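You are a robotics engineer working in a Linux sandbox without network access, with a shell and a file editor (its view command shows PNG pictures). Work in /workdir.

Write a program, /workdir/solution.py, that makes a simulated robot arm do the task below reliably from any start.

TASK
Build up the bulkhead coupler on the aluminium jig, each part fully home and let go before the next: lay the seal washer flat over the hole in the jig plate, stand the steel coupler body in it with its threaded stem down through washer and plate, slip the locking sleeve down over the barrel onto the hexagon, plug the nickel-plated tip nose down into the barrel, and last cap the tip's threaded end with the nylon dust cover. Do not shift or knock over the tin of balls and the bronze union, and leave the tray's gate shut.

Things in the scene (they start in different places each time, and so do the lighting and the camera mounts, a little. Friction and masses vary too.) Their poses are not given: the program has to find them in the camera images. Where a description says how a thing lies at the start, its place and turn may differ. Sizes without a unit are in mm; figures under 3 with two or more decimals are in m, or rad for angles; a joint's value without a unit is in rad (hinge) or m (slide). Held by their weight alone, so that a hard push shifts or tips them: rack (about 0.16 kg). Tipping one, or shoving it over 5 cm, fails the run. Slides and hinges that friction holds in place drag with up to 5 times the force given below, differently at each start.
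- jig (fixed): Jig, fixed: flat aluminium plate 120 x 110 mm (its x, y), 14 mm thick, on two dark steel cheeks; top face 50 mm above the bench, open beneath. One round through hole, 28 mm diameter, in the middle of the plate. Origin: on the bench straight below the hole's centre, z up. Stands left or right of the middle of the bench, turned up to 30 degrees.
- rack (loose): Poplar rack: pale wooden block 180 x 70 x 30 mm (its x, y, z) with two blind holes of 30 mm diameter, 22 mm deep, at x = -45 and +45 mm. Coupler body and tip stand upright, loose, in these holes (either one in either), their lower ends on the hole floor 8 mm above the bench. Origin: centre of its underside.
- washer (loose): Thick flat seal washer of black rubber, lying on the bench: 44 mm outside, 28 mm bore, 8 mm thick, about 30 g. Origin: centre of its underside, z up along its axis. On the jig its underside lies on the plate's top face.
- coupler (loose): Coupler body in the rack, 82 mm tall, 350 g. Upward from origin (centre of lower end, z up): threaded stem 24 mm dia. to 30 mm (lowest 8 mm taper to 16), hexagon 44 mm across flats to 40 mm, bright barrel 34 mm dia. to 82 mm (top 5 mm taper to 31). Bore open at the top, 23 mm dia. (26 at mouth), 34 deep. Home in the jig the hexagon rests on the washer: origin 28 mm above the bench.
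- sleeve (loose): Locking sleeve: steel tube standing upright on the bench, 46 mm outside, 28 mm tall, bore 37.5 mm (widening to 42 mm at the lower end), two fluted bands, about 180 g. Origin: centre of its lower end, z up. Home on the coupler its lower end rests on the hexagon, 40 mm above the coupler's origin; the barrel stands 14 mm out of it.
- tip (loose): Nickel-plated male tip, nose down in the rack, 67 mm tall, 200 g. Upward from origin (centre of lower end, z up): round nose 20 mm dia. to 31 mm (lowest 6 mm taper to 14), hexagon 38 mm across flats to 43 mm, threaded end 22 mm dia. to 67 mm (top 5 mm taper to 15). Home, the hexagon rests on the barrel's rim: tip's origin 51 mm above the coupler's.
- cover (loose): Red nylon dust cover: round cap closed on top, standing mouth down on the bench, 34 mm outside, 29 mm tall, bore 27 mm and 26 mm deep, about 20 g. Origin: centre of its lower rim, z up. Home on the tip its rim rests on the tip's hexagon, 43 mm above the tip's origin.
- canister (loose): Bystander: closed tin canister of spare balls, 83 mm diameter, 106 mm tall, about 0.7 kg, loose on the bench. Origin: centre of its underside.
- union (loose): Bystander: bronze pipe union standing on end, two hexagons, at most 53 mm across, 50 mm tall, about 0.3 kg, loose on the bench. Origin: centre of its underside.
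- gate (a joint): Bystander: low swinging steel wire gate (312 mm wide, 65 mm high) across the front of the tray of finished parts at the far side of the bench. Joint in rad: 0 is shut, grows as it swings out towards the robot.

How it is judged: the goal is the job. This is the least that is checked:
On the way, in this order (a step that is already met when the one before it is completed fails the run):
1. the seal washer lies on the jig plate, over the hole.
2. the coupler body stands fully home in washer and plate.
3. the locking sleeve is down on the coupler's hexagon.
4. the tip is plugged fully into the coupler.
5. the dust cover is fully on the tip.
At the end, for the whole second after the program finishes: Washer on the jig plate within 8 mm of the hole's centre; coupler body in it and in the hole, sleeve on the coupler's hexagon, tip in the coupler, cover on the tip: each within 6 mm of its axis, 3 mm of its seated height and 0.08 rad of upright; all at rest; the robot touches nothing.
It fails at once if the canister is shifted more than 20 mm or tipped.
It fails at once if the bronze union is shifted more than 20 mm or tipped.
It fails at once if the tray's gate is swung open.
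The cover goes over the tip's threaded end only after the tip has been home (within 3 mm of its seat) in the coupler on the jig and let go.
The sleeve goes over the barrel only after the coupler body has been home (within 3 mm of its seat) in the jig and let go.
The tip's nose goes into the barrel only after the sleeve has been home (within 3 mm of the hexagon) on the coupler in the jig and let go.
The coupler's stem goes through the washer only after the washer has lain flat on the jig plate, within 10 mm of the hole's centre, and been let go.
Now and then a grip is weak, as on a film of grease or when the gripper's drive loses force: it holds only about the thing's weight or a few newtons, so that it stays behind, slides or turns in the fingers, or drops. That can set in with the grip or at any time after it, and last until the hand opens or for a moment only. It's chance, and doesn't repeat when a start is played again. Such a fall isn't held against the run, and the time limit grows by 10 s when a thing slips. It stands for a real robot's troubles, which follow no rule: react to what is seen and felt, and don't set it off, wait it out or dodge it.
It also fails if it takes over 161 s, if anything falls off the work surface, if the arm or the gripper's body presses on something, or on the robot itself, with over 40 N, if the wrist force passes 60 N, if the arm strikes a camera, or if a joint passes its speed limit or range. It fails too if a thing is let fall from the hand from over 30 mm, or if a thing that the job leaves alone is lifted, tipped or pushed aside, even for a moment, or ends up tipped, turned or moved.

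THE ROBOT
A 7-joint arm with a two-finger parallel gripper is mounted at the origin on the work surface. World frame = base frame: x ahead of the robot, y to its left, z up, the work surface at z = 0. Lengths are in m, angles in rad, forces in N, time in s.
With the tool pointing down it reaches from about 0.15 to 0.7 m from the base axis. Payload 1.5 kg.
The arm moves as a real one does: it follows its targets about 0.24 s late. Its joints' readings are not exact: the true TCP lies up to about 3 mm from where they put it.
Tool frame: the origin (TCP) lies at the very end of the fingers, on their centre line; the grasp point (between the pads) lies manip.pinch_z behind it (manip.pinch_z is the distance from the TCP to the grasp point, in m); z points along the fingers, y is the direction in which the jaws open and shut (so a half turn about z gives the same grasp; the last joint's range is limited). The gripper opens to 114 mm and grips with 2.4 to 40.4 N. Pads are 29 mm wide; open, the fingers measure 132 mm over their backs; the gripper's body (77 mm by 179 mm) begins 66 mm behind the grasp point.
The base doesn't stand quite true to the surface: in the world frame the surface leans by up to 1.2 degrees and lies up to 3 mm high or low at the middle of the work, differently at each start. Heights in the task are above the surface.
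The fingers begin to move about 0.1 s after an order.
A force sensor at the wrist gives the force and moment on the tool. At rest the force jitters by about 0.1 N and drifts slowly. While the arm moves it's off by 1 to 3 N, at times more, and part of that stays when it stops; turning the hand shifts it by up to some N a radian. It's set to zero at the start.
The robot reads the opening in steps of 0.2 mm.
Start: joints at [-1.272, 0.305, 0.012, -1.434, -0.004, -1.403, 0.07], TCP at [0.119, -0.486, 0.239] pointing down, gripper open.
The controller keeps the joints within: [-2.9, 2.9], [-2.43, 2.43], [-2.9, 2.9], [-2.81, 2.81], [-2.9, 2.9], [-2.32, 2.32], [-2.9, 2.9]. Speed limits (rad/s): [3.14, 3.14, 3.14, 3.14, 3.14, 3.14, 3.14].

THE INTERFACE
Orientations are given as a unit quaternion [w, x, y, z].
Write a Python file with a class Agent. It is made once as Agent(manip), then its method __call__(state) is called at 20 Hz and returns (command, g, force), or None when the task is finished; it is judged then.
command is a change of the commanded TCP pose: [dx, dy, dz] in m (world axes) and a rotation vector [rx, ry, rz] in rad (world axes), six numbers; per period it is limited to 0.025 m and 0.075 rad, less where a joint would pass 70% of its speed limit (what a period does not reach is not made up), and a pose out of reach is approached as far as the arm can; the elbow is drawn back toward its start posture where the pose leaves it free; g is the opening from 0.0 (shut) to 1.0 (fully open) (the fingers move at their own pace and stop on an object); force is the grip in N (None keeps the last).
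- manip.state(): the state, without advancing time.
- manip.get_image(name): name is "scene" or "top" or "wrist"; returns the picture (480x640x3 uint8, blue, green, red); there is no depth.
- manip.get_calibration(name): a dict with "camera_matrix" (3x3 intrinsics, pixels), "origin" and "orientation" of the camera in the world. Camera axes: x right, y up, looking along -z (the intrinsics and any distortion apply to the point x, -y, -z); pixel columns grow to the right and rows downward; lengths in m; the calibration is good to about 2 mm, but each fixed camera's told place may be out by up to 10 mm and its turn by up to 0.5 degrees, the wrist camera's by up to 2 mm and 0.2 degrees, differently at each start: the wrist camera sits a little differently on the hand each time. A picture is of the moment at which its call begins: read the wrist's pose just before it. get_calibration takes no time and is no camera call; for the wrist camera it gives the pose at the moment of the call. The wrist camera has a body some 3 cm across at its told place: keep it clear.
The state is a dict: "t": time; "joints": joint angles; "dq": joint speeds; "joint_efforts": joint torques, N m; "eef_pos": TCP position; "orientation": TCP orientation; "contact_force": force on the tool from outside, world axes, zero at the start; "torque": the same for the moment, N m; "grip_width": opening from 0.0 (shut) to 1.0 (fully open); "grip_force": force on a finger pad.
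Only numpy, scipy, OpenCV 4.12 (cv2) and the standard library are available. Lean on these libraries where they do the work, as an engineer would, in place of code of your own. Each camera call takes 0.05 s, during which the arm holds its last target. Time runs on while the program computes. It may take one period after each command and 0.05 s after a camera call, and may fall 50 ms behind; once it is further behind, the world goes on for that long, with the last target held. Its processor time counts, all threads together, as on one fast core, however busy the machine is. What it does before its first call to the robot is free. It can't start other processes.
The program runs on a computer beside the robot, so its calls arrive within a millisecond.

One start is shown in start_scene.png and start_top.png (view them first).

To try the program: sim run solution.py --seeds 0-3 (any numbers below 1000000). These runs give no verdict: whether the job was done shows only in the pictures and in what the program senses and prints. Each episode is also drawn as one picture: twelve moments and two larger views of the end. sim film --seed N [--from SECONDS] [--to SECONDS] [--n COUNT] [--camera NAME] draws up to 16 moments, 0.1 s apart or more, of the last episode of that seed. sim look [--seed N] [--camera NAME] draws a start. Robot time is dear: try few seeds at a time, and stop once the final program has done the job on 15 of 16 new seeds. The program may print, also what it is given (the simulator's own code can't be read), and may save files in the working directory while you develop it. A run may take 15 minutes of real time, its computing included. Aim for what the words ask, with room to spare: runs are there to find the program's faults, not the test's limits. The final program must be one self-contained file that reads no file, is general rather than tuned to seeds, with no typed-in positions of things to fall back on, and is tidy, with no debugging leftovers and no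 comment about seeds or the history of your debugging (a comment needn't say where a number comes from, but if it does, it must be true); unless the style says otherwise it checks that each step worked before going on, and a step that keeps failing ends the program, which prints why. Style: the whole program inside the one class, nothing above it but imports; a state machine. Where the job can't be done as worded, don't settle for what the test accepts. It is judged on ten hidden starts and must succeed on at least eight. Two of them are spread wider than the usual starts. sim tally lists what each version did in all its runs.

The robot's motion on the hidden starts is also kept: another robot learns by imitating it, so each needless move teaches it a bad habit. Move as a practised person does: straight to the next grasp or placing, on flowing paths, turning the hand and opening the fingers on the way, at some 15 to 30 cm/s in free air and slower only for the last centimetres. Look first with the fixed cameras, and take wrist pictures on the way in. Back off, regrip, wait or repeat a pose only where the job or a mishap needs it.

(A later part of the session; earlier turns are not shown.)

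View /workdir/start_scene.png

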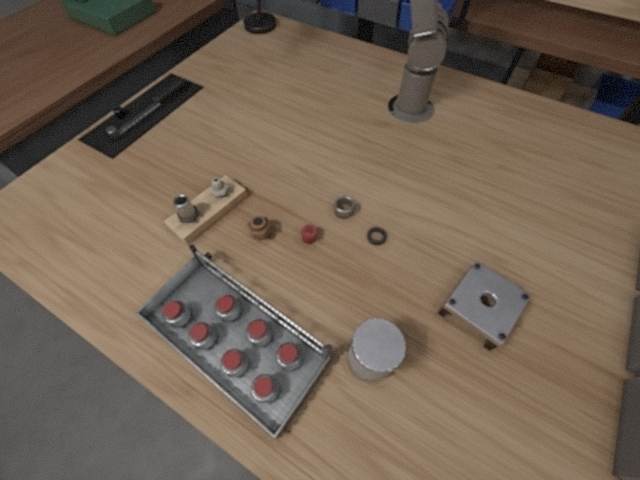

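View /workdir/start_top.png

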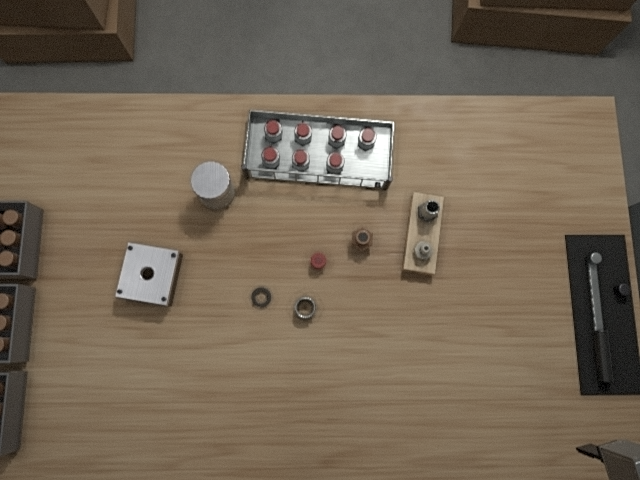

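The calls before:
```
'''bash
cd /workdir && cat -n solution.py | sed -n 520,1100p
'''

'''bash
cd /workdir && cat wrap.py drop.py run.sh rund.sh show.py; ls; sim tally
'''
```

```text
   520	    # ------------------------------------------------------------------ keeping clear
   521	
   522	    def obstacles(self):
   523	        """Upright cylinders [x, y, radius, top] round everything on the bench but the present part."""
   524	        rows = [[*self.things["jig"].at[:2], 0.08, 0.056]]
   525	        rows += [[*point, 0.039, 0.032] for point in self.rack]
   526	        for name in self.ORDER:
   527	            if name != self.name:
   528	                shape, at = self.SHAPES[name], self.things[name].at
   529	                rows.append([*at[:2], shape.radius, at[2] + shape.top])
   530	        return np.vstack([self.fixtures, rows])
   531	
   532	    def clearances(self, poses, opening):
   533	        """Sideways and vertical gaps, [pose, point, obstacle], between hand or load and obstacles."""
   534	        back = opening / 2 + 0.011
   535	        points = [[x, y, 0] for x in (-0.016, 0.016) for y in (-back, 0, back)]
   536	        points += [[x, y, -0.072] for x in (-0.039, 0.039) for y in np.linspace(-0.09, 0.09, 7)]
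   537	        points += [[0, -0.09, -0.072], [0, 0.09, -0.072]]
   538	        points += list(self.EYE + 0.022 * (self.circle(4) + self.UP))
   539	        if self.load:
   540	            rim = self.load.offset + self.shape.radius * self.circle(6)
   541	            points += list(self.orientation(0.0, self.load.pitch).inv().apply(rim))
   542	        axes = self.orientation(poses[:, 3], poses[:, 4]).as_matrix()
   543	        points = poses[:, None, :3] + np.einsum("nij,kj->nki", axes, points)
   544	        x, y, z = np.float32(points.transpose(2, 0, 1)[..., None])
   545	        centre_x, centre_y, radius, top = np.float32(self.obstacles().T)
   546	        return np.sqrt((x - centre_x) ** 2 + (y - centre_y) ** 2) - radius, z - top
   547	
   548	    def room(self, poses, opening):
   549	        """Free space round the hand in each pose."""
   550	        side, over = self.clearances(poses, opening)
   551	        return np.maximum(side, 2 * over).min(axis=(1, 2))
   552	
   553	    def choose_grasp(self, at):
   554	        """The yaw and opening that keep the hand clear of the part's neighbours with the least turning."""
   555	        yaws = self.bearing(at) + np.linspace(-1.75, 1.75, 51)
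   556	        poses = np.c_[np.tile(at, (len(yaws), 1)), yaws, 0 * yaws]
   557	        for opening in self.shape.width + self.FINGER_GAP * np.array([1.0, 0.6]):
   558	            room = self.room(poses, opening)
   559	            best = np.argmin(abs(yaws - self.jig_yaw) + 150 * np.maximum(0.022 - room, 0))
   560	            if room[best] > 0.008:
   561	                break
   562	        return yaws[best], opening
   563	
   564	    def clear_spot(self, near, yaw):
   565	        """A close place and a heading across the arm at which the hand can tilt both ways."""
   566	        spots = [r * self.level(angle) for r in np.arange(0.3, 0.56, 0.05) for angle in np.arange(-0.7, 0.71, 0.1)]
   567	        side = np.sign(yaw - self.bearing(near)) or 1.0
   568	        headings = np.array([self.bearing(spot) for spot in spots]) + side * np.pi / 2
   569	        room = np.min([self.room(np.c_[spots, headings, np.full(len(spots), pitch)], 0.08)
   570	                       for pitch in (-0.9, 0.0, 0.9)], axis=0)
   571	        best = np.argmin(np.linalg.norm(spots - near, axis=1) + 20 * np.maximum(0.035 - room, 0))
   572	        return spots[best], headings[best]
   573	
   574	    def tilted_yaw(self, heading):
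   575	        """The yaw across the arm at which a tilted hand has room at the jig."""
   576	        jig = self.things["jig"].at
   577	        side = np.sign(heading - self.bearing(self.tcp))
   578	        turns = np.linspace(-0.6, 0.6, 7)
   579	        yaws = self.bearing(jig) + side * np.pi / 2 + turns
   580	        poses = np.array([self.load_pose(jig + self.shape.seat * self.UP, yaw, 0.0) for yaw in yaws])
   581	        side, over = self.clearances(poses, self.gap)
   582	        room = np.maximum(side, 2 * over)[..., :len(self.fixtures)].min(axis=(1, 2))
   583	        return yaws[np.argmin(abs(turns) + 100 * np.maximum(0.03 - room, 0))]
   584	
   585	    # ------------------------------------------------------------------ motion
   586	
   587	    @staticmethod
   588	    def rotation(quaternion):
   589	        return Rotation.from_quat(quaternion, scalar_first=True).as_matrix()
   590	
   591	    @staticmethod
   592	    def orientation(yaw, pitch):
   593	        return Rotation.from_euler("xyz", np.stack(np.broadcast_arrays(np.pi, pitch, yaw), axis=-1))
   594	
   595	    @staticmethod
   596	    def bearing(vector):
   597	        return np.arctan2(vector[1], vector[0])
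   598	
   599	    @staticmethod
   600	    def level(angle):
   601	        """The level unit vector with this bearing."""
   602	        return np.array([np.cos(angle), np.sin(angle), 0.0])
   603	
   604	    def command(self):
   605	        """Step from the last pose sent to the target, making up for any lasting tracking error."""
   606	        if self.target is None:
   607	            return np.zeros(6)
   608	        now = self.manip.state()["t"]
   609	        times, points = map(np.array, zip(*self.history))
   610	        age = np.clip((self.state["t"] - times[1:] - 0.11) / 0.0765, 0, 50)
   611	        expected = points[0] + (1 - (1 + age) * np.exp(-age)) @ np.diff(points, axis=0)
   612	        if not self.touching:
   613	            pace = np.linalg.norm(points[-1] - points[max(-12, -len(points))])
   614	            self.drift += 0.04 / (1 + (pace / 0.025) ** 2) * (self.tcp - expected - self.drift)
   615	        move = self.target[:3] - self.drift - self.sent[0]
   616	        move *= min(1.0, 0.024 / (np.linalg.norm(move) + 1e-9))
   617	        turn = (self.orientation(*self.target[3:]) * self.sent[1].inv()).as_rotvec()
   618	        turn *= min(1.0, 0.072 / (np.linalg.norm(turn) + 1e-9))
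   619	        self.sent = (self.sent[0] + move, Rotation.from_rotvec(turn) * self.sent[1])
   620	        self.history = self.history[-30:] + [(now, self.sent[0])]
   621	        return np.r_[move, turn]
   622	
   623	    def plan(self, goal, drop, opening, end_speed):
   624	        """A path straight up to leave_height, in an arch over what is in the way, and straight down by drop."""
   625	        start = self.target.copy()
   626	        first, last = start.copy(), goal.copy()
   627	        first[2] = max(start[2], self.leave_height)
   628	        last[2] += drop
   629	        u = np.linspace(0, 1, 50)
   630	        ease = u ** 3 * (10 - 15 * u + 6 * u * u)
   631	        path = first + ease[:, None] * (last - first)
   632	        side, over = self.clearances(path, opening)
   633	        need = np.maximum(np.minimum(self.MARGIN - over, 8 * (self.MARGIN - side)).max(axis=(1, 2)), 0)
   634	        ends = need[:6].max() * (1 - ease) + need[-6:].max() * ease
   635	        rise = last[2] - first[2]
   636	        bow = min(0.035, 0.2 * np.linalg.norm(last[:2] - first[:2]))
   637	        out = max(bow, 0.55 * rise) if first[2] > start[2] or rise > 0 else 0.0
   638	        arch = ends + 4 * u * (1 - u) ** 3 * out + 4 * u ** 3 * (1 - u) * max(bow, -0.55 * rise)
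   639	        hump = np.sin(np.pi * u)
   640	        path[:, 2] += arch + hump * max(0.0, ((need - arch)[6:-6] / hump[6:-6]).max())
   641	        return self.timed(np.vstack([start, path, goal]), end_speed)
   642	
   643	    def timed(self, poses, end_speed):
   644	        """Give a path its timing: limited in speed, turning rate and acceleration, slow at the end."""
   645	        steps = np.diff(poses, axis=0)
   646	        lengths = np.maximum(np.linalg.norm(steps[:, :3], axis=1),
   647	                             np.abs(steps[:, 3:]).max(axis=1) * self.SPEED / self.TURN_RATE)
   648	        run = np.r_[0, np.cumsum(lengths + 1e-9)]
   649	        even = np.linspace(0, run[-1], int(run[-1] / 0.003) + 4)
   650	        poses = np.column_stack([np.interp(even, run, column) for column in poses.T])
   651	        ds, left = even[1], even[-1] - even
   652	        bend = np.linalg.norm(np.gradient(np.gradient(poses[:, :3], ds, axis=0), ds, axis=0), axis=1)
   653	        speed = np.minimum(self.SPEED, np.sqrt(1.5 * self.ACCEL / (bend + 1e-6)))
   654	        speed = np.minimum(speed, end_speed + 2.3 * left)
   655	        speed[0] = 0.02
   656	        for i in range(1, len(speed)):
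   657	            speed[i] = min(speed[i], np.sqrt(speed[i - 1] ** 2 + 2 * self.ACCEL * ds))
   658	        for i in range(len(speed) - 2, -1, -1):
   659	            speed[i] = min(speed[i], np.sqrt(speed[i + 1] ** 2 + 2 * self.ACCEL * ds))
   660	        times = np.r_[0, np.cumsum(2 * ds / (speed[1:] + speed[:-1]))]
   661	        return Record(poses=poses, times=times, left=left)
   662	
   663	    def follow(self, path, goal, lead=0.2, pace=lambda left: 1.0):
   664	        """Run along a path whose last stretch (lead) follows goal(); yields the distance left."""
   665	        clock, last, shift, left = 0.0, self.state["t"] - self.PERIOD, np.zeros(5), path.left[0]
   666	        while clock < path.times[-1]:
   667	            dt, last = min(self.state["t"] - last, 0.1), self.state["t"]
   668	            clock += dt * pace(left)
   669	            left = np.interp(clock, path.times, path.left)
   670	            if left < lead:
   671	                shift += min(1.0, 6 * dt) * (goal() - path.poses[-1] - shift)
   672	            self.target = np.array([np.interp(clock, path.times, column) for column in path.poses.T]) + shift
   673	            yield left
   674	        self.target = goal().copy()
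   675	
   676	    def move(self, goal):
   677	        """Move in a straight line."""
   678	        return self.follow(self.timed(np.array([self.target, goal]), 0.02), lambda: goal)
   679	
   680	    def swing(self, goal):
   681	        """Pitch the open hand round a part, in a low arc that keeps the finger corners off the bench."""
   682	        path = np.linspace(self.target, goal, 20)
   683	        path[:, 2] += 0.012 * np.sin(np.linspace(0, np.pi, 20))
   684	        return self.follow(self.timed(path, 0.03), lambda: goal)
   685	
   686	    def settle(self, tolerance):
   687	        """Wait for the arm to catch up with its target."""
   688	        deadline = self.state["t"] + 0.8
   689	        while np.linalg.norm(self.tcp - self.target[:3]) > tolerance and self.state["t"] < deadline:
   690	            yield
   691	
   692	    # ------------------------------------------------------------------ cameras
   693	
   694	    def camera(self, name):
   695	        """Intrinsics, axes (x right, y down, z ahead) and position of a camera."""
   696	        told = self.manip.get_calibration(name)
   697	        return (np.asarray(told["camera_matrix"]), self.rotation(told["orientation"]) * [1, -1, -1],
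   698	                np.asarray(told["origin"]))
   699	
   700	    @staticmethod
   701	    def project(camera, points):
   702	        matrix, axes, origin = camera
   703	        rays = (points - origin) @ axes @ matrix.T
   704	        return (rays[..., :2] / rays[..., 2:]).astype(np.float32)
   705	
   706	    @staticmethod
   707	    def circle(count):
   708	        angles = np.arange(count) * 2 * np.pi / count
   709	        return np.c_[np.cos(angles), np.sin(angles), 0 * angles]
   710	
   711	    def sample(self, image, camera, points):
   712	        return cv2.remap(image, self.project(camera, points), None, cv2.INTER_LINEAR,
   713	                         borderMode=cv2.BORDER_REPLICATE)
   714	
   715	    def picture_due(self, interval):
   716	        return self.state["t"] - self.last_picture > interval - 0.01
   717	
   718	    def wrist_view(self):
   719	        """A smoothed wrist picture with the camera's pose and the robot's state at that moment."""
   720	        state = self.manip.state()
   721	        matrix, axes, origin = self.camera("wrist")
   722	        image = self.manip.get_image("wrist")
   723	        self.last_picture = state["t"]
   724	        origin = origin + self.rotation(state["orientation"]) @ self.mount_error
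   725	        image = cv2.GaussianBlur(cv2.transform(np.sqrt(np.float32(image)), self.VIVID), (0, 0), 0.7)
   726	        return Record(image=image, camera=(matrix, axes, origin), state=state)
   727	
   728	    @staticmethod
   729	    def camera_from_tcp(view, frame):
   730	        """The view's camera in a frame with the given axes and its origin at the TCP."""
   731	        matrix, axes, origin = view.camera
   732	        return matrix, frame.T @ axes, frame.T @ (origin - view.state["eef_pos"])
   733	
   734	    def calibrate_mount(self):
   735	        """Correct the wrist camera's told place by where it sees the open fingertips."""
   736	        half_gap, front = 0.0582, 0.01375    # the fingertips' outline, averaged over many starts
   737	        view = self.wrist_view()
   738	        grey = view.image.mean(axis=2)
   739	        camera = self.camera_from_tcp(view, self.rotation(view.state["orientation"]))
   740	        offsets = np.linspace(-0.005, 0.005, 101)
   741	
   742	        def edge(start, direction, along):
   743	            points = start + np.linspace(-1, 1, 7)[:, None, None] * along + offsets[:, None] * direction
   744	            fall = np.maximum(-np.gradient(self.sample(grey, camera, points).mean(axis=0)), 0)
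   745	            weights = fall ** 3 * (abs(offsets - offsets[fall.argmax()]) < 0.00055) + 1e-12
   746	            return start + direction * np.average(offsets, weights=weights)
   747	
   748	        x, y = np.eye(3)[:2]
   749	        corners = []
   750	        for side in (-1, 1):
   751	            pad = edge(side * half_gap * y, side * y, 0.008 * x)
   752	            corners.append(edge(pad + front * x + side * 0.0055 * y, -x, 0.0015 * y) - side * 0.0055 * y)
   753	        origin = camera[2]
   754	        scale = 2 * half_gap / (corners[1][1] - corners[0][1])
   755	        error = front * x - scale * (np.mean(corners, axis=0) - origin) - origin
   756	        if np.abs(error).max() < 0.004:
   757	            self.mount_error = error
   758	
   759	    def match(self, image, camera, centre, reach, cell, outlines):
   760	        """How well edges follow each outline when it is moved about centre in its plane of constant z.
   761	
   762	        An outline is a list of closed polygons. Returns the places tried and a score map for each outline.
   763	        """
   764	        inner = int(max(np.abs(polygon).max() for outline in outlines for polygon in outline) / cell) + 4
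   765	        outer = inner + int(reach / cell)
   766	        x, y = np.mgrid[-outer:outer + 1, -outer:outer + 1] * cell
   767	        places = centre + np.dstack([x, y, 0 * x])
   768	        flat = self.sample(image, camera, places)
   769	        dx, dy = cv2.Sobel(flat, -1, 0, 1), cv2.Sobel(flat, -1, 1, 0)
   770	        # Edge directions as doubled angles, so that light-to-dark and dark-to-light count alike.
< truncated lines 252-341 >
...) - self.gap / 2 - 0.0065) < 0.006)
   861	            if self.load:
   862	                hidden |= np.hypot(x, y) < self.shape.radius + 0.002
   863	            seen &= ~hidden | (share[..., 0] > 1)
   864	        return seen
   865	
   866	    def sight(self, name, view=None, part=None):
   867	        """Look for a standing part, if its top is in plain view."""
   868	        shape, part = self.SHAPES[name], part or self.things[name]
   869	        top = part.at + shape.top * self.UP
   870	        if self.in_view(top + max(*shape.rims, 0.008) * self.circle(16)).mean() < 0.85:
   871	            return
   872	        view = view or self.wrist_view()
   873	        now, earlier = self.state, self.earlier
   874	        carried = (top - now["eef_pos"]) @ self.rotation(now["orientation"])
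   875	        moved = top - earlier["eef_pos"] - self.rotation(earlier["orientation"]) @ carried
   876	        search = 0.009 if part.views > 1 else np.clip(2.5 / np.sqrt(part.trust[0, 0]), 0.01, 0.03)
   877	        self.measure(part, shape, view.image, view.camera, search, moved / max(now["t"] - earlier["t"], self.PERIOD))
   878	
   879	    def sight_again(self):
   880	        """See whether the part still stands where it was taken from; returns the new belief."""
   881	        part = self.things[self.name] = self.belief(self.things[self.name].at, 0.005, 0.0005)
   882	        for _ in range(4):
   883	            yield
   884	            self.sight(self.name)
   885	        return part
   886	
   887	    def sight_load(self, view=None):
   888	        """Track the part in the fingers: first its exact place, then any slide. Returns whether it was seen."""
   889	        load, view = self.load, view or self.wrist_view()
   890	        if load.first is None:
   891	            belief = self.belief(load.offset, 0.004, 0.002 if load.pitch else 0.001)
   892	        else:
   893	            belief = self.belief(load.first, 0.001, 0.01)
   894	            belief.at = load.offset - 0.002 * self.UP
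   895	        camera = self.camera_from_tcp(view, self.load_axes(view.state))
   896	        seen = self.measure(belief, self.shape, view.image, camera, 0.008)
   897	        if seen:
   898	            load.offset = belief.at
   899	        if load.first is None:
   900	            load.first = load.offset
   901	        return seen
   902	
   903	    def look_down(self, spot, height, yaw):
   904	        """Hold the camera straight over a spot; returns its view."""
   905	        goal = np.r_[(spot - self.orientation(yaw, 0.0).apply(self.EYE))[:2], height, yaw, 0.0]
   906	        for _ in self.follow(self.plan(goal, 0.0, self.STROKE, 0.1), lambda: goal):
   907	            if self.tcp[2] > self.leave_height - 0.005:
   908	                self.opening = self.STROKE
   909	            yield
   910	        yield from self.settle(0.003)
   911	        self.leave_height = 0.0
   912	        return self.wrist_view()
   913	
   914	    def side_outlines(self, headings):
   915	        """The part's outline from the side, about its middle, turned to each heading."""
   916	        half = np.array(self.shape.outline) / 1000 - [self.shape.top / 2, 0]
   917	        polygon = np.vstack([half, half[::-1] * [1, -1]])
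   918	        return [[polygon @ axes[:2, :2].T] for axes in Rotation.from_euler("z", headings).as_matrix()]
   919	
   920	    def triangulate(self, part, views):
   921	        """Fix a lying part's middle and axis in space from two views of its outline."""
   922	        turns = np.radians(np.arange(-21, 21.1, 1.5))
   923	        normals, across, eyes = [], [], []
   924	        for view in views:
   925	            matrix, axes, eye = view.camera
   926	            towards = (eye - part.middle) / np.linalg.norm(eye - part.middle)
   927	            frame = Rotation.align_vectors([towards, self.level(part.heading)], [self.UP, self.level(0.0)],
   928	                                           [np.inf, 1])[0].as_matrix()
   929	            places, scores = self.match(view.image, (matrix, frame.T @ axes, (eye - part.middle) @ frame),
   930	                                        np.zeros(3), 0.015, 0.0008, self.side_outlines(turns))
   931	            turn, *place = np.unravel_index(scores.argmax(), scores.shape)
   932	            ray = part.middle + frame @ places[tuple(place)] - eye
   933	            normals.append(np.cross(ray, frame @ self.level(turns[turn])))
   934	            across.append(np.eye(3) - np.outer(ray, ray) / (ray @ ray))
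   935	            eyes.append(eye)
   936	        axis = np.cross(*normals)
   937	        axis *= np.sign(axis @ self.level(part.heading)) / np.linalg.norm(axis)
   938	        part.middle = np.linalg.solve(sum(across), sum(a @ eye for a, eye in zip(across, eyes)))
   939	        part.heading, part.tilt = self.bearing(axis), np.arccos(axis[2])
   940	        part.at = part.middle - axis * self.shape.top / 2
   941	
   942	    def postures(self, step):
   943	        """The ways the part can come to rest, each with its outlines seen from above.
   944	
   945	        height: of the outline above the support; good: the edge score of a clear sighting;
   946	        probe: radius at which the part's own colour shows.
   947	        """
   948	        shape = self.shape
   949	        postures = [Record(tilt=tilt, height=shape.top, headings=[0.0], outlines=[self.rings(rims)],
   950	                           cell=0.0008, good=good, probe=np.mean(rims))
   951	                    for tilt, rims, good in ((0.0, shape.rims, 0.8), (np.pi, shape.underside, 0.85)) if rims]
   952	        if shape.outline:
   953	            headings = np.radians(np.arange(0, 360 if shape.rest else 180, step))
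   954	            height, tilt = shape.lying
   955	            postures.append(Record(tilt=tilt, height=height + np.cos(tilt) * shape.top / 2, headings=headings,
   956	                                   outlines=self.side_outlines(headings), cell=0.0012,
   957	                                   good=0.48 if shape.rest else 0.65, probe=0.007))
   958	        return postures
   959	
   960	    def identify(self, view, spot, reach):
   961	        """The best reading of how the part lies near a spot (origin, heading, tilt, middle), or None."""
   962	        shape, jig = self.shape, self.things["jig"].at
   963	        blue, green, red = cv2.split(view.image / (view.image.sum(axis=2, keepdims=True) + 1))
   964	        if self.name == "cover":
   965	            coloured = np.float32(red - green > np.median((red - green)[:260]) + 0.08)
   966	        else:
   967	            coloured = np.float32(red - blue < 0.75 * np.median((red - blue)[:260]))
   968	        postures = self.postures(10 if reach > 0.1 else 3)
   969	        loose = postures[1:] if shape.rest else postures
   970	        under_rack = self.bench_height(self.rack[3])
   971	        # Each support: height, the points it lies round, how far it reaches from them, postures on it.
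   972	        supports = [(self.bench_height(spot), [spot[:2]], 2 * reach, loose),
   973	                    (jig[2] + 0.05, [jig[:2]], 0.07, loose), (under_rack + 0.03, self.rack, 0.035, loose)]
   974	        supports += [(jig[2] + shape.seat + share * shape.engage, [jig[:2]], 0.01, postures[:1])
   975	                     for share in (0, 0.3, 0.6, 0.9)]
   976	        if shape.rest:
   977	            supports += [(under_rack + height, self.rack, 0.02, postures[:1]) for height in (shape.rest, 0.03)]
   978	        best = Record(score=0.0)
   979	        for level, points, spread, options in supports:
   980	            if cdist([spot[:2]], points).min() > spread + reach:
   981	                continue
   982	            for posture in options:
   983	                places, scores = self.match(view.image, view.camera, np.r_[spot[:2], level + posture.height],
   984	                                            reach, posture.cell, posture.outlines)
   985	                places, scores = places.reshape(-1, 3), scores.reshape(len(scores), -1) / posture.good
   986	                tops = np.argsort(scores.max(axis=0))[-1500:]
   987	                places, scores = places[tops], scores[:, tops]
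   988	                colour = self.sample(coloured, view.camera, places[:, None] + posture.probe * self.circle(8))
   989	                if level < jig[2] + 0.04:    # bare wood lies round it
   990	                    around = places[:, None] + (max(shape.top / 2, shape.radius) + 0.012) * self.circle(16)
   991	                    scores *= 1 - 0.4 * self.sample(coloured, view.camera, around).mean(axis=1)
   992	                scores *= ((cdist(places[:, :2], points).min(axis=1) < spread) & (colour.mean(axis=1) > 0.5)
   993	                           & (cdist(places[:, :2], self.fixtures[:, :2]) > 0.8 * self.fixtures[:, 2]).all(axis=1)
   994	                           & self.in_view(places))
   995	                turn, place = np.unravel_index(scores.argmax(), scores.shape)
   996	                if scores[turn, place] > best.score:
   997	                    middle = places[place] - shape.top / 2 * self.UP * (posture.tilt in (0.0, np.pi))
   998	                    best = Record(score=scores[turn, place], middle=middle, support=level,
   999	                                  heading=posture.headings[turn], tilt=posture.tilt)
  1000	                    best.at = middle - self.axis(best) * shape.top / 2
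  1001	        self.reading = best
  1002	        return best if best.score > (0.55 if reach > 0.1 else 0.64) else None
  1003	
  1004	    def ring(self, image, inner, outer):
  1005	        """Mean of a bench map over a ring round every cell."""
  1006	        size = int(outer / self.CELL + 1.5)
  1007	        r = np.hypot(*np.mgrid[-size:size + 1, -size:size + 1])
  1008	        kernel = np.clip(outer / self.CELL - r + 0.5, 0, 1)
  1009	        if inner:
  1010	            kernel *= np.clip(r - inner / self.CELL + 0.5, 0, 1)
  1011	        return cv2.filter2D(image, -1, np.float32(kernel / kernel.sum()))
  1012	
  1013	    def map_bench(self):
  1014	        """Locate all things in the top picture, rectified onto the bench; returns the names not found."""
  1015	        camera = self.camera("top")
  1016	        eye = camera[2]
  1017	        x, y = np.mgrid[:self.MAP_SIZE[0], :self.MAP_SIZE[1]] * self.CELL + np.reshape(self.MAP_CORNER, (2, 1, 1))
  1018	        flat = self.sample(self.manip.get_image("top"), camera, np.dstack([x, y, 0 * x])).astype(np.float32) + 4
  1019	        light = np.log(flat.mean(axis=2))
  1020	        blue, green, red = cv2.split(np.log(cv2.GaussianBlur(flat, (0, 0), 0.7)))
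  1021	        warm = (red - blue) / np.median(red - blue)
  1022	        red = red - green - np.median(red - green)
  1023	        grey = np.clip((0.75 - warm) / 0.4, 0, 1)
  1024	        free = np.ones(x.shape, bool)
  1025	        ring, found, missing = self.ring, {}, []
  1026	
  1027	        def lifted(point, height):
  1028	            return eye[:2] + (point - eye[:2]) * (1 - height / eye[2])
  1029	
  1030	        def take(name, score, least, height, radius):
  1031	            best = np.unravel_index(np.where(free, score, -np.inf).argmax(), x.shape)
  1032	            if score[best] < least:
  1033	                missing.append(name)
  1034	            free[np.hypot(x - x[best], y - y[best]) < radius] = False
  1035	            found[name] = lifted(np.array([x[best], y[best]]), height)
  1036	            self.scores[name] = (score[best], np.where(free, score, -np.inf).max(), best)
  1037	
  1038	        self.scores = {}
  1039	        # The tray is a grey rectangle with red caps in it.
  1040	        caps = np.clip((red - 0.08) / 0.12, 0, 1)
  1041	        filled, caps = (cv2.blur(layer, (3, 3))[::3, ::3] for layer in (np.maximum(grey, caps), caps))
  1042	        kx, ky = np.mgrid[-36:37, -36:37] * 3 * self.CELL
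  1043	        fits = []
  1044	        for turn in np.radians(np.arange(-45, 46, 3)):
  1045	            axes = Rotation.from_euler("z", turn).as_matrix()[:2, :2]
  1046	            outside = (abs(np.dstack([kx, ky]) @ axes) - [0.083, 0.171]).max(axis=2)
  1047	            inside, border = np.float32(outside < 0), np.float32((outside > 0) & (outside < 0.02))
  1048	            score = cv2.filter2D(filled + 3 * caps, -1, inside / inside.sum() - 0.3 * border / border.sum())
  1049	            best = tuple(3 * np.array(np.unravel_index(score.argmax(), score.shape)))
  1050	            fits.append((score.max(), np.array([x[best], y[best]]), axes))
  1051	        _, tray, axes = max(fits, key=lambda fit: fit[0])
  1052	        free &= (abs((np.dstack([x, y]) - tray) @ axes) - [0.083, 0.171]).max(axis=2) > 0.015
  1053	        self.fixtures = [[*lifted(tray + axes @ [a, b], 0.03), 0.025, 0.085]
  1054	                         for a in (-0.06, -0.02, 0.02, 0.06) for b in np.linspace(-0.15, 0.15, 13)]
  1055	
  1056	        hole = np.clip(ring(light, 0.018, 0.026) - ring(light, 0, 0.012), -1, 1)
  1057	        take("jig", ring(grey, 0.022, 0.052) * (1 + hole), 1.1, 0.05, 0.075)
  1058	        take("canister", ring(grey, 0, 0.043) - ring(grey, 0.05, 0.062), 0.3, 0.106, 0.06)
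  1059	        free &= ring(grey, 0, 0.05) < 0.5
  1060	        take("cover", ring(red, 0, 0.014) - ring(np.maximum(red, 0), 0.022, 0.03), 0.12, 0.025, 0.035)
  1061	        band = ring(light, 0.016, 0.021)
  1062	        mottle = np.sqrt(np.maximum(ring(light * light, 0.016, 0.021) - band ** 2, 0))
  1063	        take("washer", np.minimum(ring(light, 0, 0.011), ring(light, 0.025, 0.031)) - band - mottle, 0.12, 0.006, 0.04)
  1064	        take("sleeve", np.minimum(ring(warm, 0, 0.013), ring(warm, 0.029, 0.035)) - ring(warm, 0.019, 0.024),
  1065	             0.2, 0.028, 0.04)
  1066	        bronze = ring(np.maximum(red, 0), 0.012, 0.022)
  1067	        dark = ring(light, 0.03, 0.04) - ring(light, 0, 0.011)
  1068	        metal = ring(warm, 0.026, 0.034) - ring(warm, 0, 0.019)
  1069	        take("coupler", dark + metal - 10 * bronze, 0.4, 0.088, 0.04)
  1070	        in_hole = eye[:2] + (found["coupler"] - eye[:2]) / (1 - 0.055 / eye[2])
  1071	        take("tip", metal * (abs(np.hypot(x - in_hole[0], y - in_hole[1]) - 0.094) < 0.012), 0.15, 0.055, 0.04)
  1072	        take("union", np.minimum(bronze - ring(np.maximum(red, 0), 0.032, 0.04), 0.2 * dark)
  1073	             + 0.3 * np.minimum(bronze - ring(red, 0, 0.007), 0.1), 0.02, 0.045, 0.04)
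  1074	
  1075	        self.fixtures += [[*found["canister"], 0.044, 0.108], [*found["union"], 0.029, 0.052]]
  1076	        self.rack = found["coupler"] + np.outer(np.linspace(-0.25, 1.25, 7), found["tip"] - found["coupler"])
  1077	        self.fixtures = np.array(self.fixtures)
  1078	        self.things = {name: self.belief(np.r_[found[name], shape.rest], 0.02, 0.005)
  1079	                       for name, shape in self.SHAPES.items()}
  1080	        return missing
```

```text

import pickle as _pk, os as _os, time as _time
_Base=Agent
class _M:
    def __init__(s,m,a): s.m=m; s.a=a; s.pinch_z=m.pinch_z
    def state(s): return s.m.state()
    def get_calibration(s,n): return s.m.get_calibration(n)
    def get_image(s,n):
        st=s.m.state();c=s.m.get_calibration(n);im=s.m.get_image(n)
        fn=f"logs/{s.a._id}_{st['t']:.2f}.jpg"; cv2.imwrite(fn,im,[cv2.IMWRITE_JPEG_QUALITY,97])
        s.a._w(dict(kind='pic',cam=n,state=st,cal=c,fn=fn,phase=s.a.phase,step=s.a.step,mount=s.a.mount_error)); return im
class Agent(_Base):
    def __init__(s,m):
        s._id=f"{int(_time.time())%100000}_{_os.urandom(2).hex()}"
        s._f=open(f'logs/{s._id}.pkl','wb'); print('LOG',s._id); s._ph=None; s._line=''
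        super().__init__(_M(m,s))
    def _w(s,d): _pk.dump(d,s._f,protocol=5); s._f.flush()
    def measure(s,belief,shape,image,camera,search,*a,**k):
        before=belief.at.copy(); r=super().measure(belief,shape,image,camera,search,*a,**k)
        name=[n for n,v in s.SHAPES.items() if v is shape][0]
        s._w(dict(kind='meas',t=s.last_picture,name=name,held=bool(np.linalg.norm(camera[2][:2])<0.25),ok=r,q=getattr(s,'quality',None),before=before,after=belief.at.copy(),phase=s.phase,cam=camera)); return r
    def identify(s,*a):
        r=super().identify(*a); b=s.reading; s._line+=' ['+(f'{b.score:.2f} t{b.tilt:.1f} h{b.heading:.2f} {(b.middle*1e3).round()}' if b.score>0 else 'none')+']'
        s._w(dict(kind='ident',t=s.last_picture,spot=a[1],reach=a[2],step=s.step,fixtures=s.fixtures,rack=s.rack,things=s.things,bench=s.bench_points,best=b)); return r
    def triangulate(s,p,v):
        super().triangulate(p,v); s._line+=f' <tilt {np.degrees(p.tilt):.0f} h{p.heading:.2f} {(p.middle*1e3).round()}>'
    def __call__(s,st):
        r=super().__call__(st)
        s._w(dict(kind='tick',state=st,phase=s.phase,step=s.step,target=None if s.target is None else s.target.copy(),drift=s.drift.copy(),opening=s.opening,things={n:v.at.copy() for n,v in getattr(s,'things',{}).items()}))
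        if (s.phase,s.step)!=s._ph:
            s._ph=(s.phase,s.step); s._line+=f" {s.phase}{s.step}@{st['t']:.1f}"
            if s.phase=='release': s._line+=f"({s.short*1e3:.1f})"
        w=s.load is not None and st['grip_force']<0.6*s.force and s.opening==0
        if w and not getattr(s,'_weak',0): s._line+=f" WEAK@{st['t']:.1f}"
        s._weak=w
        if r is None: print(s._line)
        return r

_A=Agent
class Agent(_A):
    """Development only: opens the hand once during the carry of the listed parts."""
    def carry(s):
        g=super().carry()
        if not hasattr(s,'_todo'): s._todo=dict(DROP)
        if s.name not in s._todo: return (yield from g)
        d=s._todo.pop(s.name); t0=s.state['t']; gap=s.load.gap
        while s.state['t']<t0+d:
            try: next(g)
            except StopIteration: break
            yield
        s.opening=gap+0.012
        for _ in range(3): next(g,None); yield
        for _ in range(2): s.opening=0.0; next(g,None); yield
        try:
            while True: next(g); yield
        except StopIteration as e: return e.value or 'insert'
cat solution.py wrap.py > dev.py; sim run dev.py --seeds $1 | tee -a runs.txt | grep -v "printed:" | sed 's/(forces smoothed.*limit)//'
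(cat solution.py wrap.py; echo "DROP=$2"; cat drop.py) > dev2.py; sim run dev2.py --seeds $1 | tee -a runs.txt | grep -v "printed:" | sed 's/(forces smoothed.*limit)//'
from common import *
import sys
L=load(sys.argv[1]);mode=sys.argv[2];t0,t1=(float(sys.argv[3]),float(sys.argv[4])) if len(sys.argv)>4 else (0,999)
mm=lambda v:(np.array(v)*1e3).round(1)
I=[]
for l in L:
    t=l['t'] if 't' in l else l['state']['t']
    if not t0<=t<=t1: continue
    if l['kind']=='meas' and 'm' in mode: print(f"  M {t:.2f}",l['phase'],l['name'],'held' if l['held'] else '',l['ok'],np.round(l['q'],3),mm(l['after']))
    if l['kind']=='tick' and 't' in mode and l['target'] is not None:
        s=l['state'];print(f"{t:.2f}",l['phase'],mm(s['eef_pos']),mm(l['target'][:3]-s['eef_pos']),l['target'][3:].round(2),'F',s['contact_force'].round(1),'T',s['torque'].round(2),f"w {s['grip_width']*114:.1f} {s['grip_force']:.0f}",'dr',mm(l['drift']))
    if l['kind']=='pic' and 'p' in mode:
        im=cv2.imread(l['fn'])
        if 'z' in mode and l['cam']=='wrist': im=cv2.resize(im[180:420,215:535],(480,360))
        else: im=cv2.resize(im,(480,360),interpolation=cv2.INTER_AREA)
        cv2.putText(im,f"{t:.2f} {l['phase']}",(5,20),0,.6,(0,255,255),2);I.append(im)
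if I:
    I=[I[i] for i in np.unique(np.linspace(0,len(I)-1,16).round().astype(int))];cv2.imwrite('m.png',grid(I,4))
a1.py
common.py
data
dev.py
dev2.py
drop.py
ev.py
ev2.py
ev3.py
fing.py
fits.py
kin.py
logs
m.png
m0.png
m1.png
m2.png
pics
probe0.py
probe1.py
rim.py
run.sh
rund.sh
runs.txt
show.py
solution.py
start_scene.png
start_top.png
tau.py
tid.py
top.py
tt.py
ttop.py
v1.py
wrap.py
version 1, probe0.py: 24 runs, on seeds 0-23; peak wrist force 1 N, highest fall 0 mm, largest shift of a thing to be left alone 0 mm
version 2, probe1.py: 1 runs, on seeds 0; peak wrist force 13 N, highest fall 2 mm, largest shift of a thing to be left alone 0 mm
version 3, dev.py: 1 runs, on seeds 0; peak wrist force 7 N, highest fall 0 mm, largest shift of a thing to be left alone 3 mm
version 4, dev.py: 4 runs, on seeds 1-4; peak wrist force 9 N, highest fall 0 mm, largest shift of a thing to be left alone 3 mm
version 5, dev.py: 8 runs, on seeds 1-8; peak wrist force 13 N, highest fall 1 mm, largest shift of a thing to be left alone 4 mm
version 6, dev2.py: 3 runs, on seeds 10-12; peak wrist force 22 N, highest fall 121 mm, largest shift of a thing to be left alone 3 mm
version 7, dev2.py: 2 runs, on seeds 10-11; peak wrist force 14 N, highest fall 93 mm, largest shift of a thing to be left alone 6 mm
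version 8, dev2.py: 3 runs, on seeds 10-12; peak wrist force 11 N, highest fall 60 mm, largest shift of a thing to be left alone 4 mm
The program as it stands hasn't run.
```

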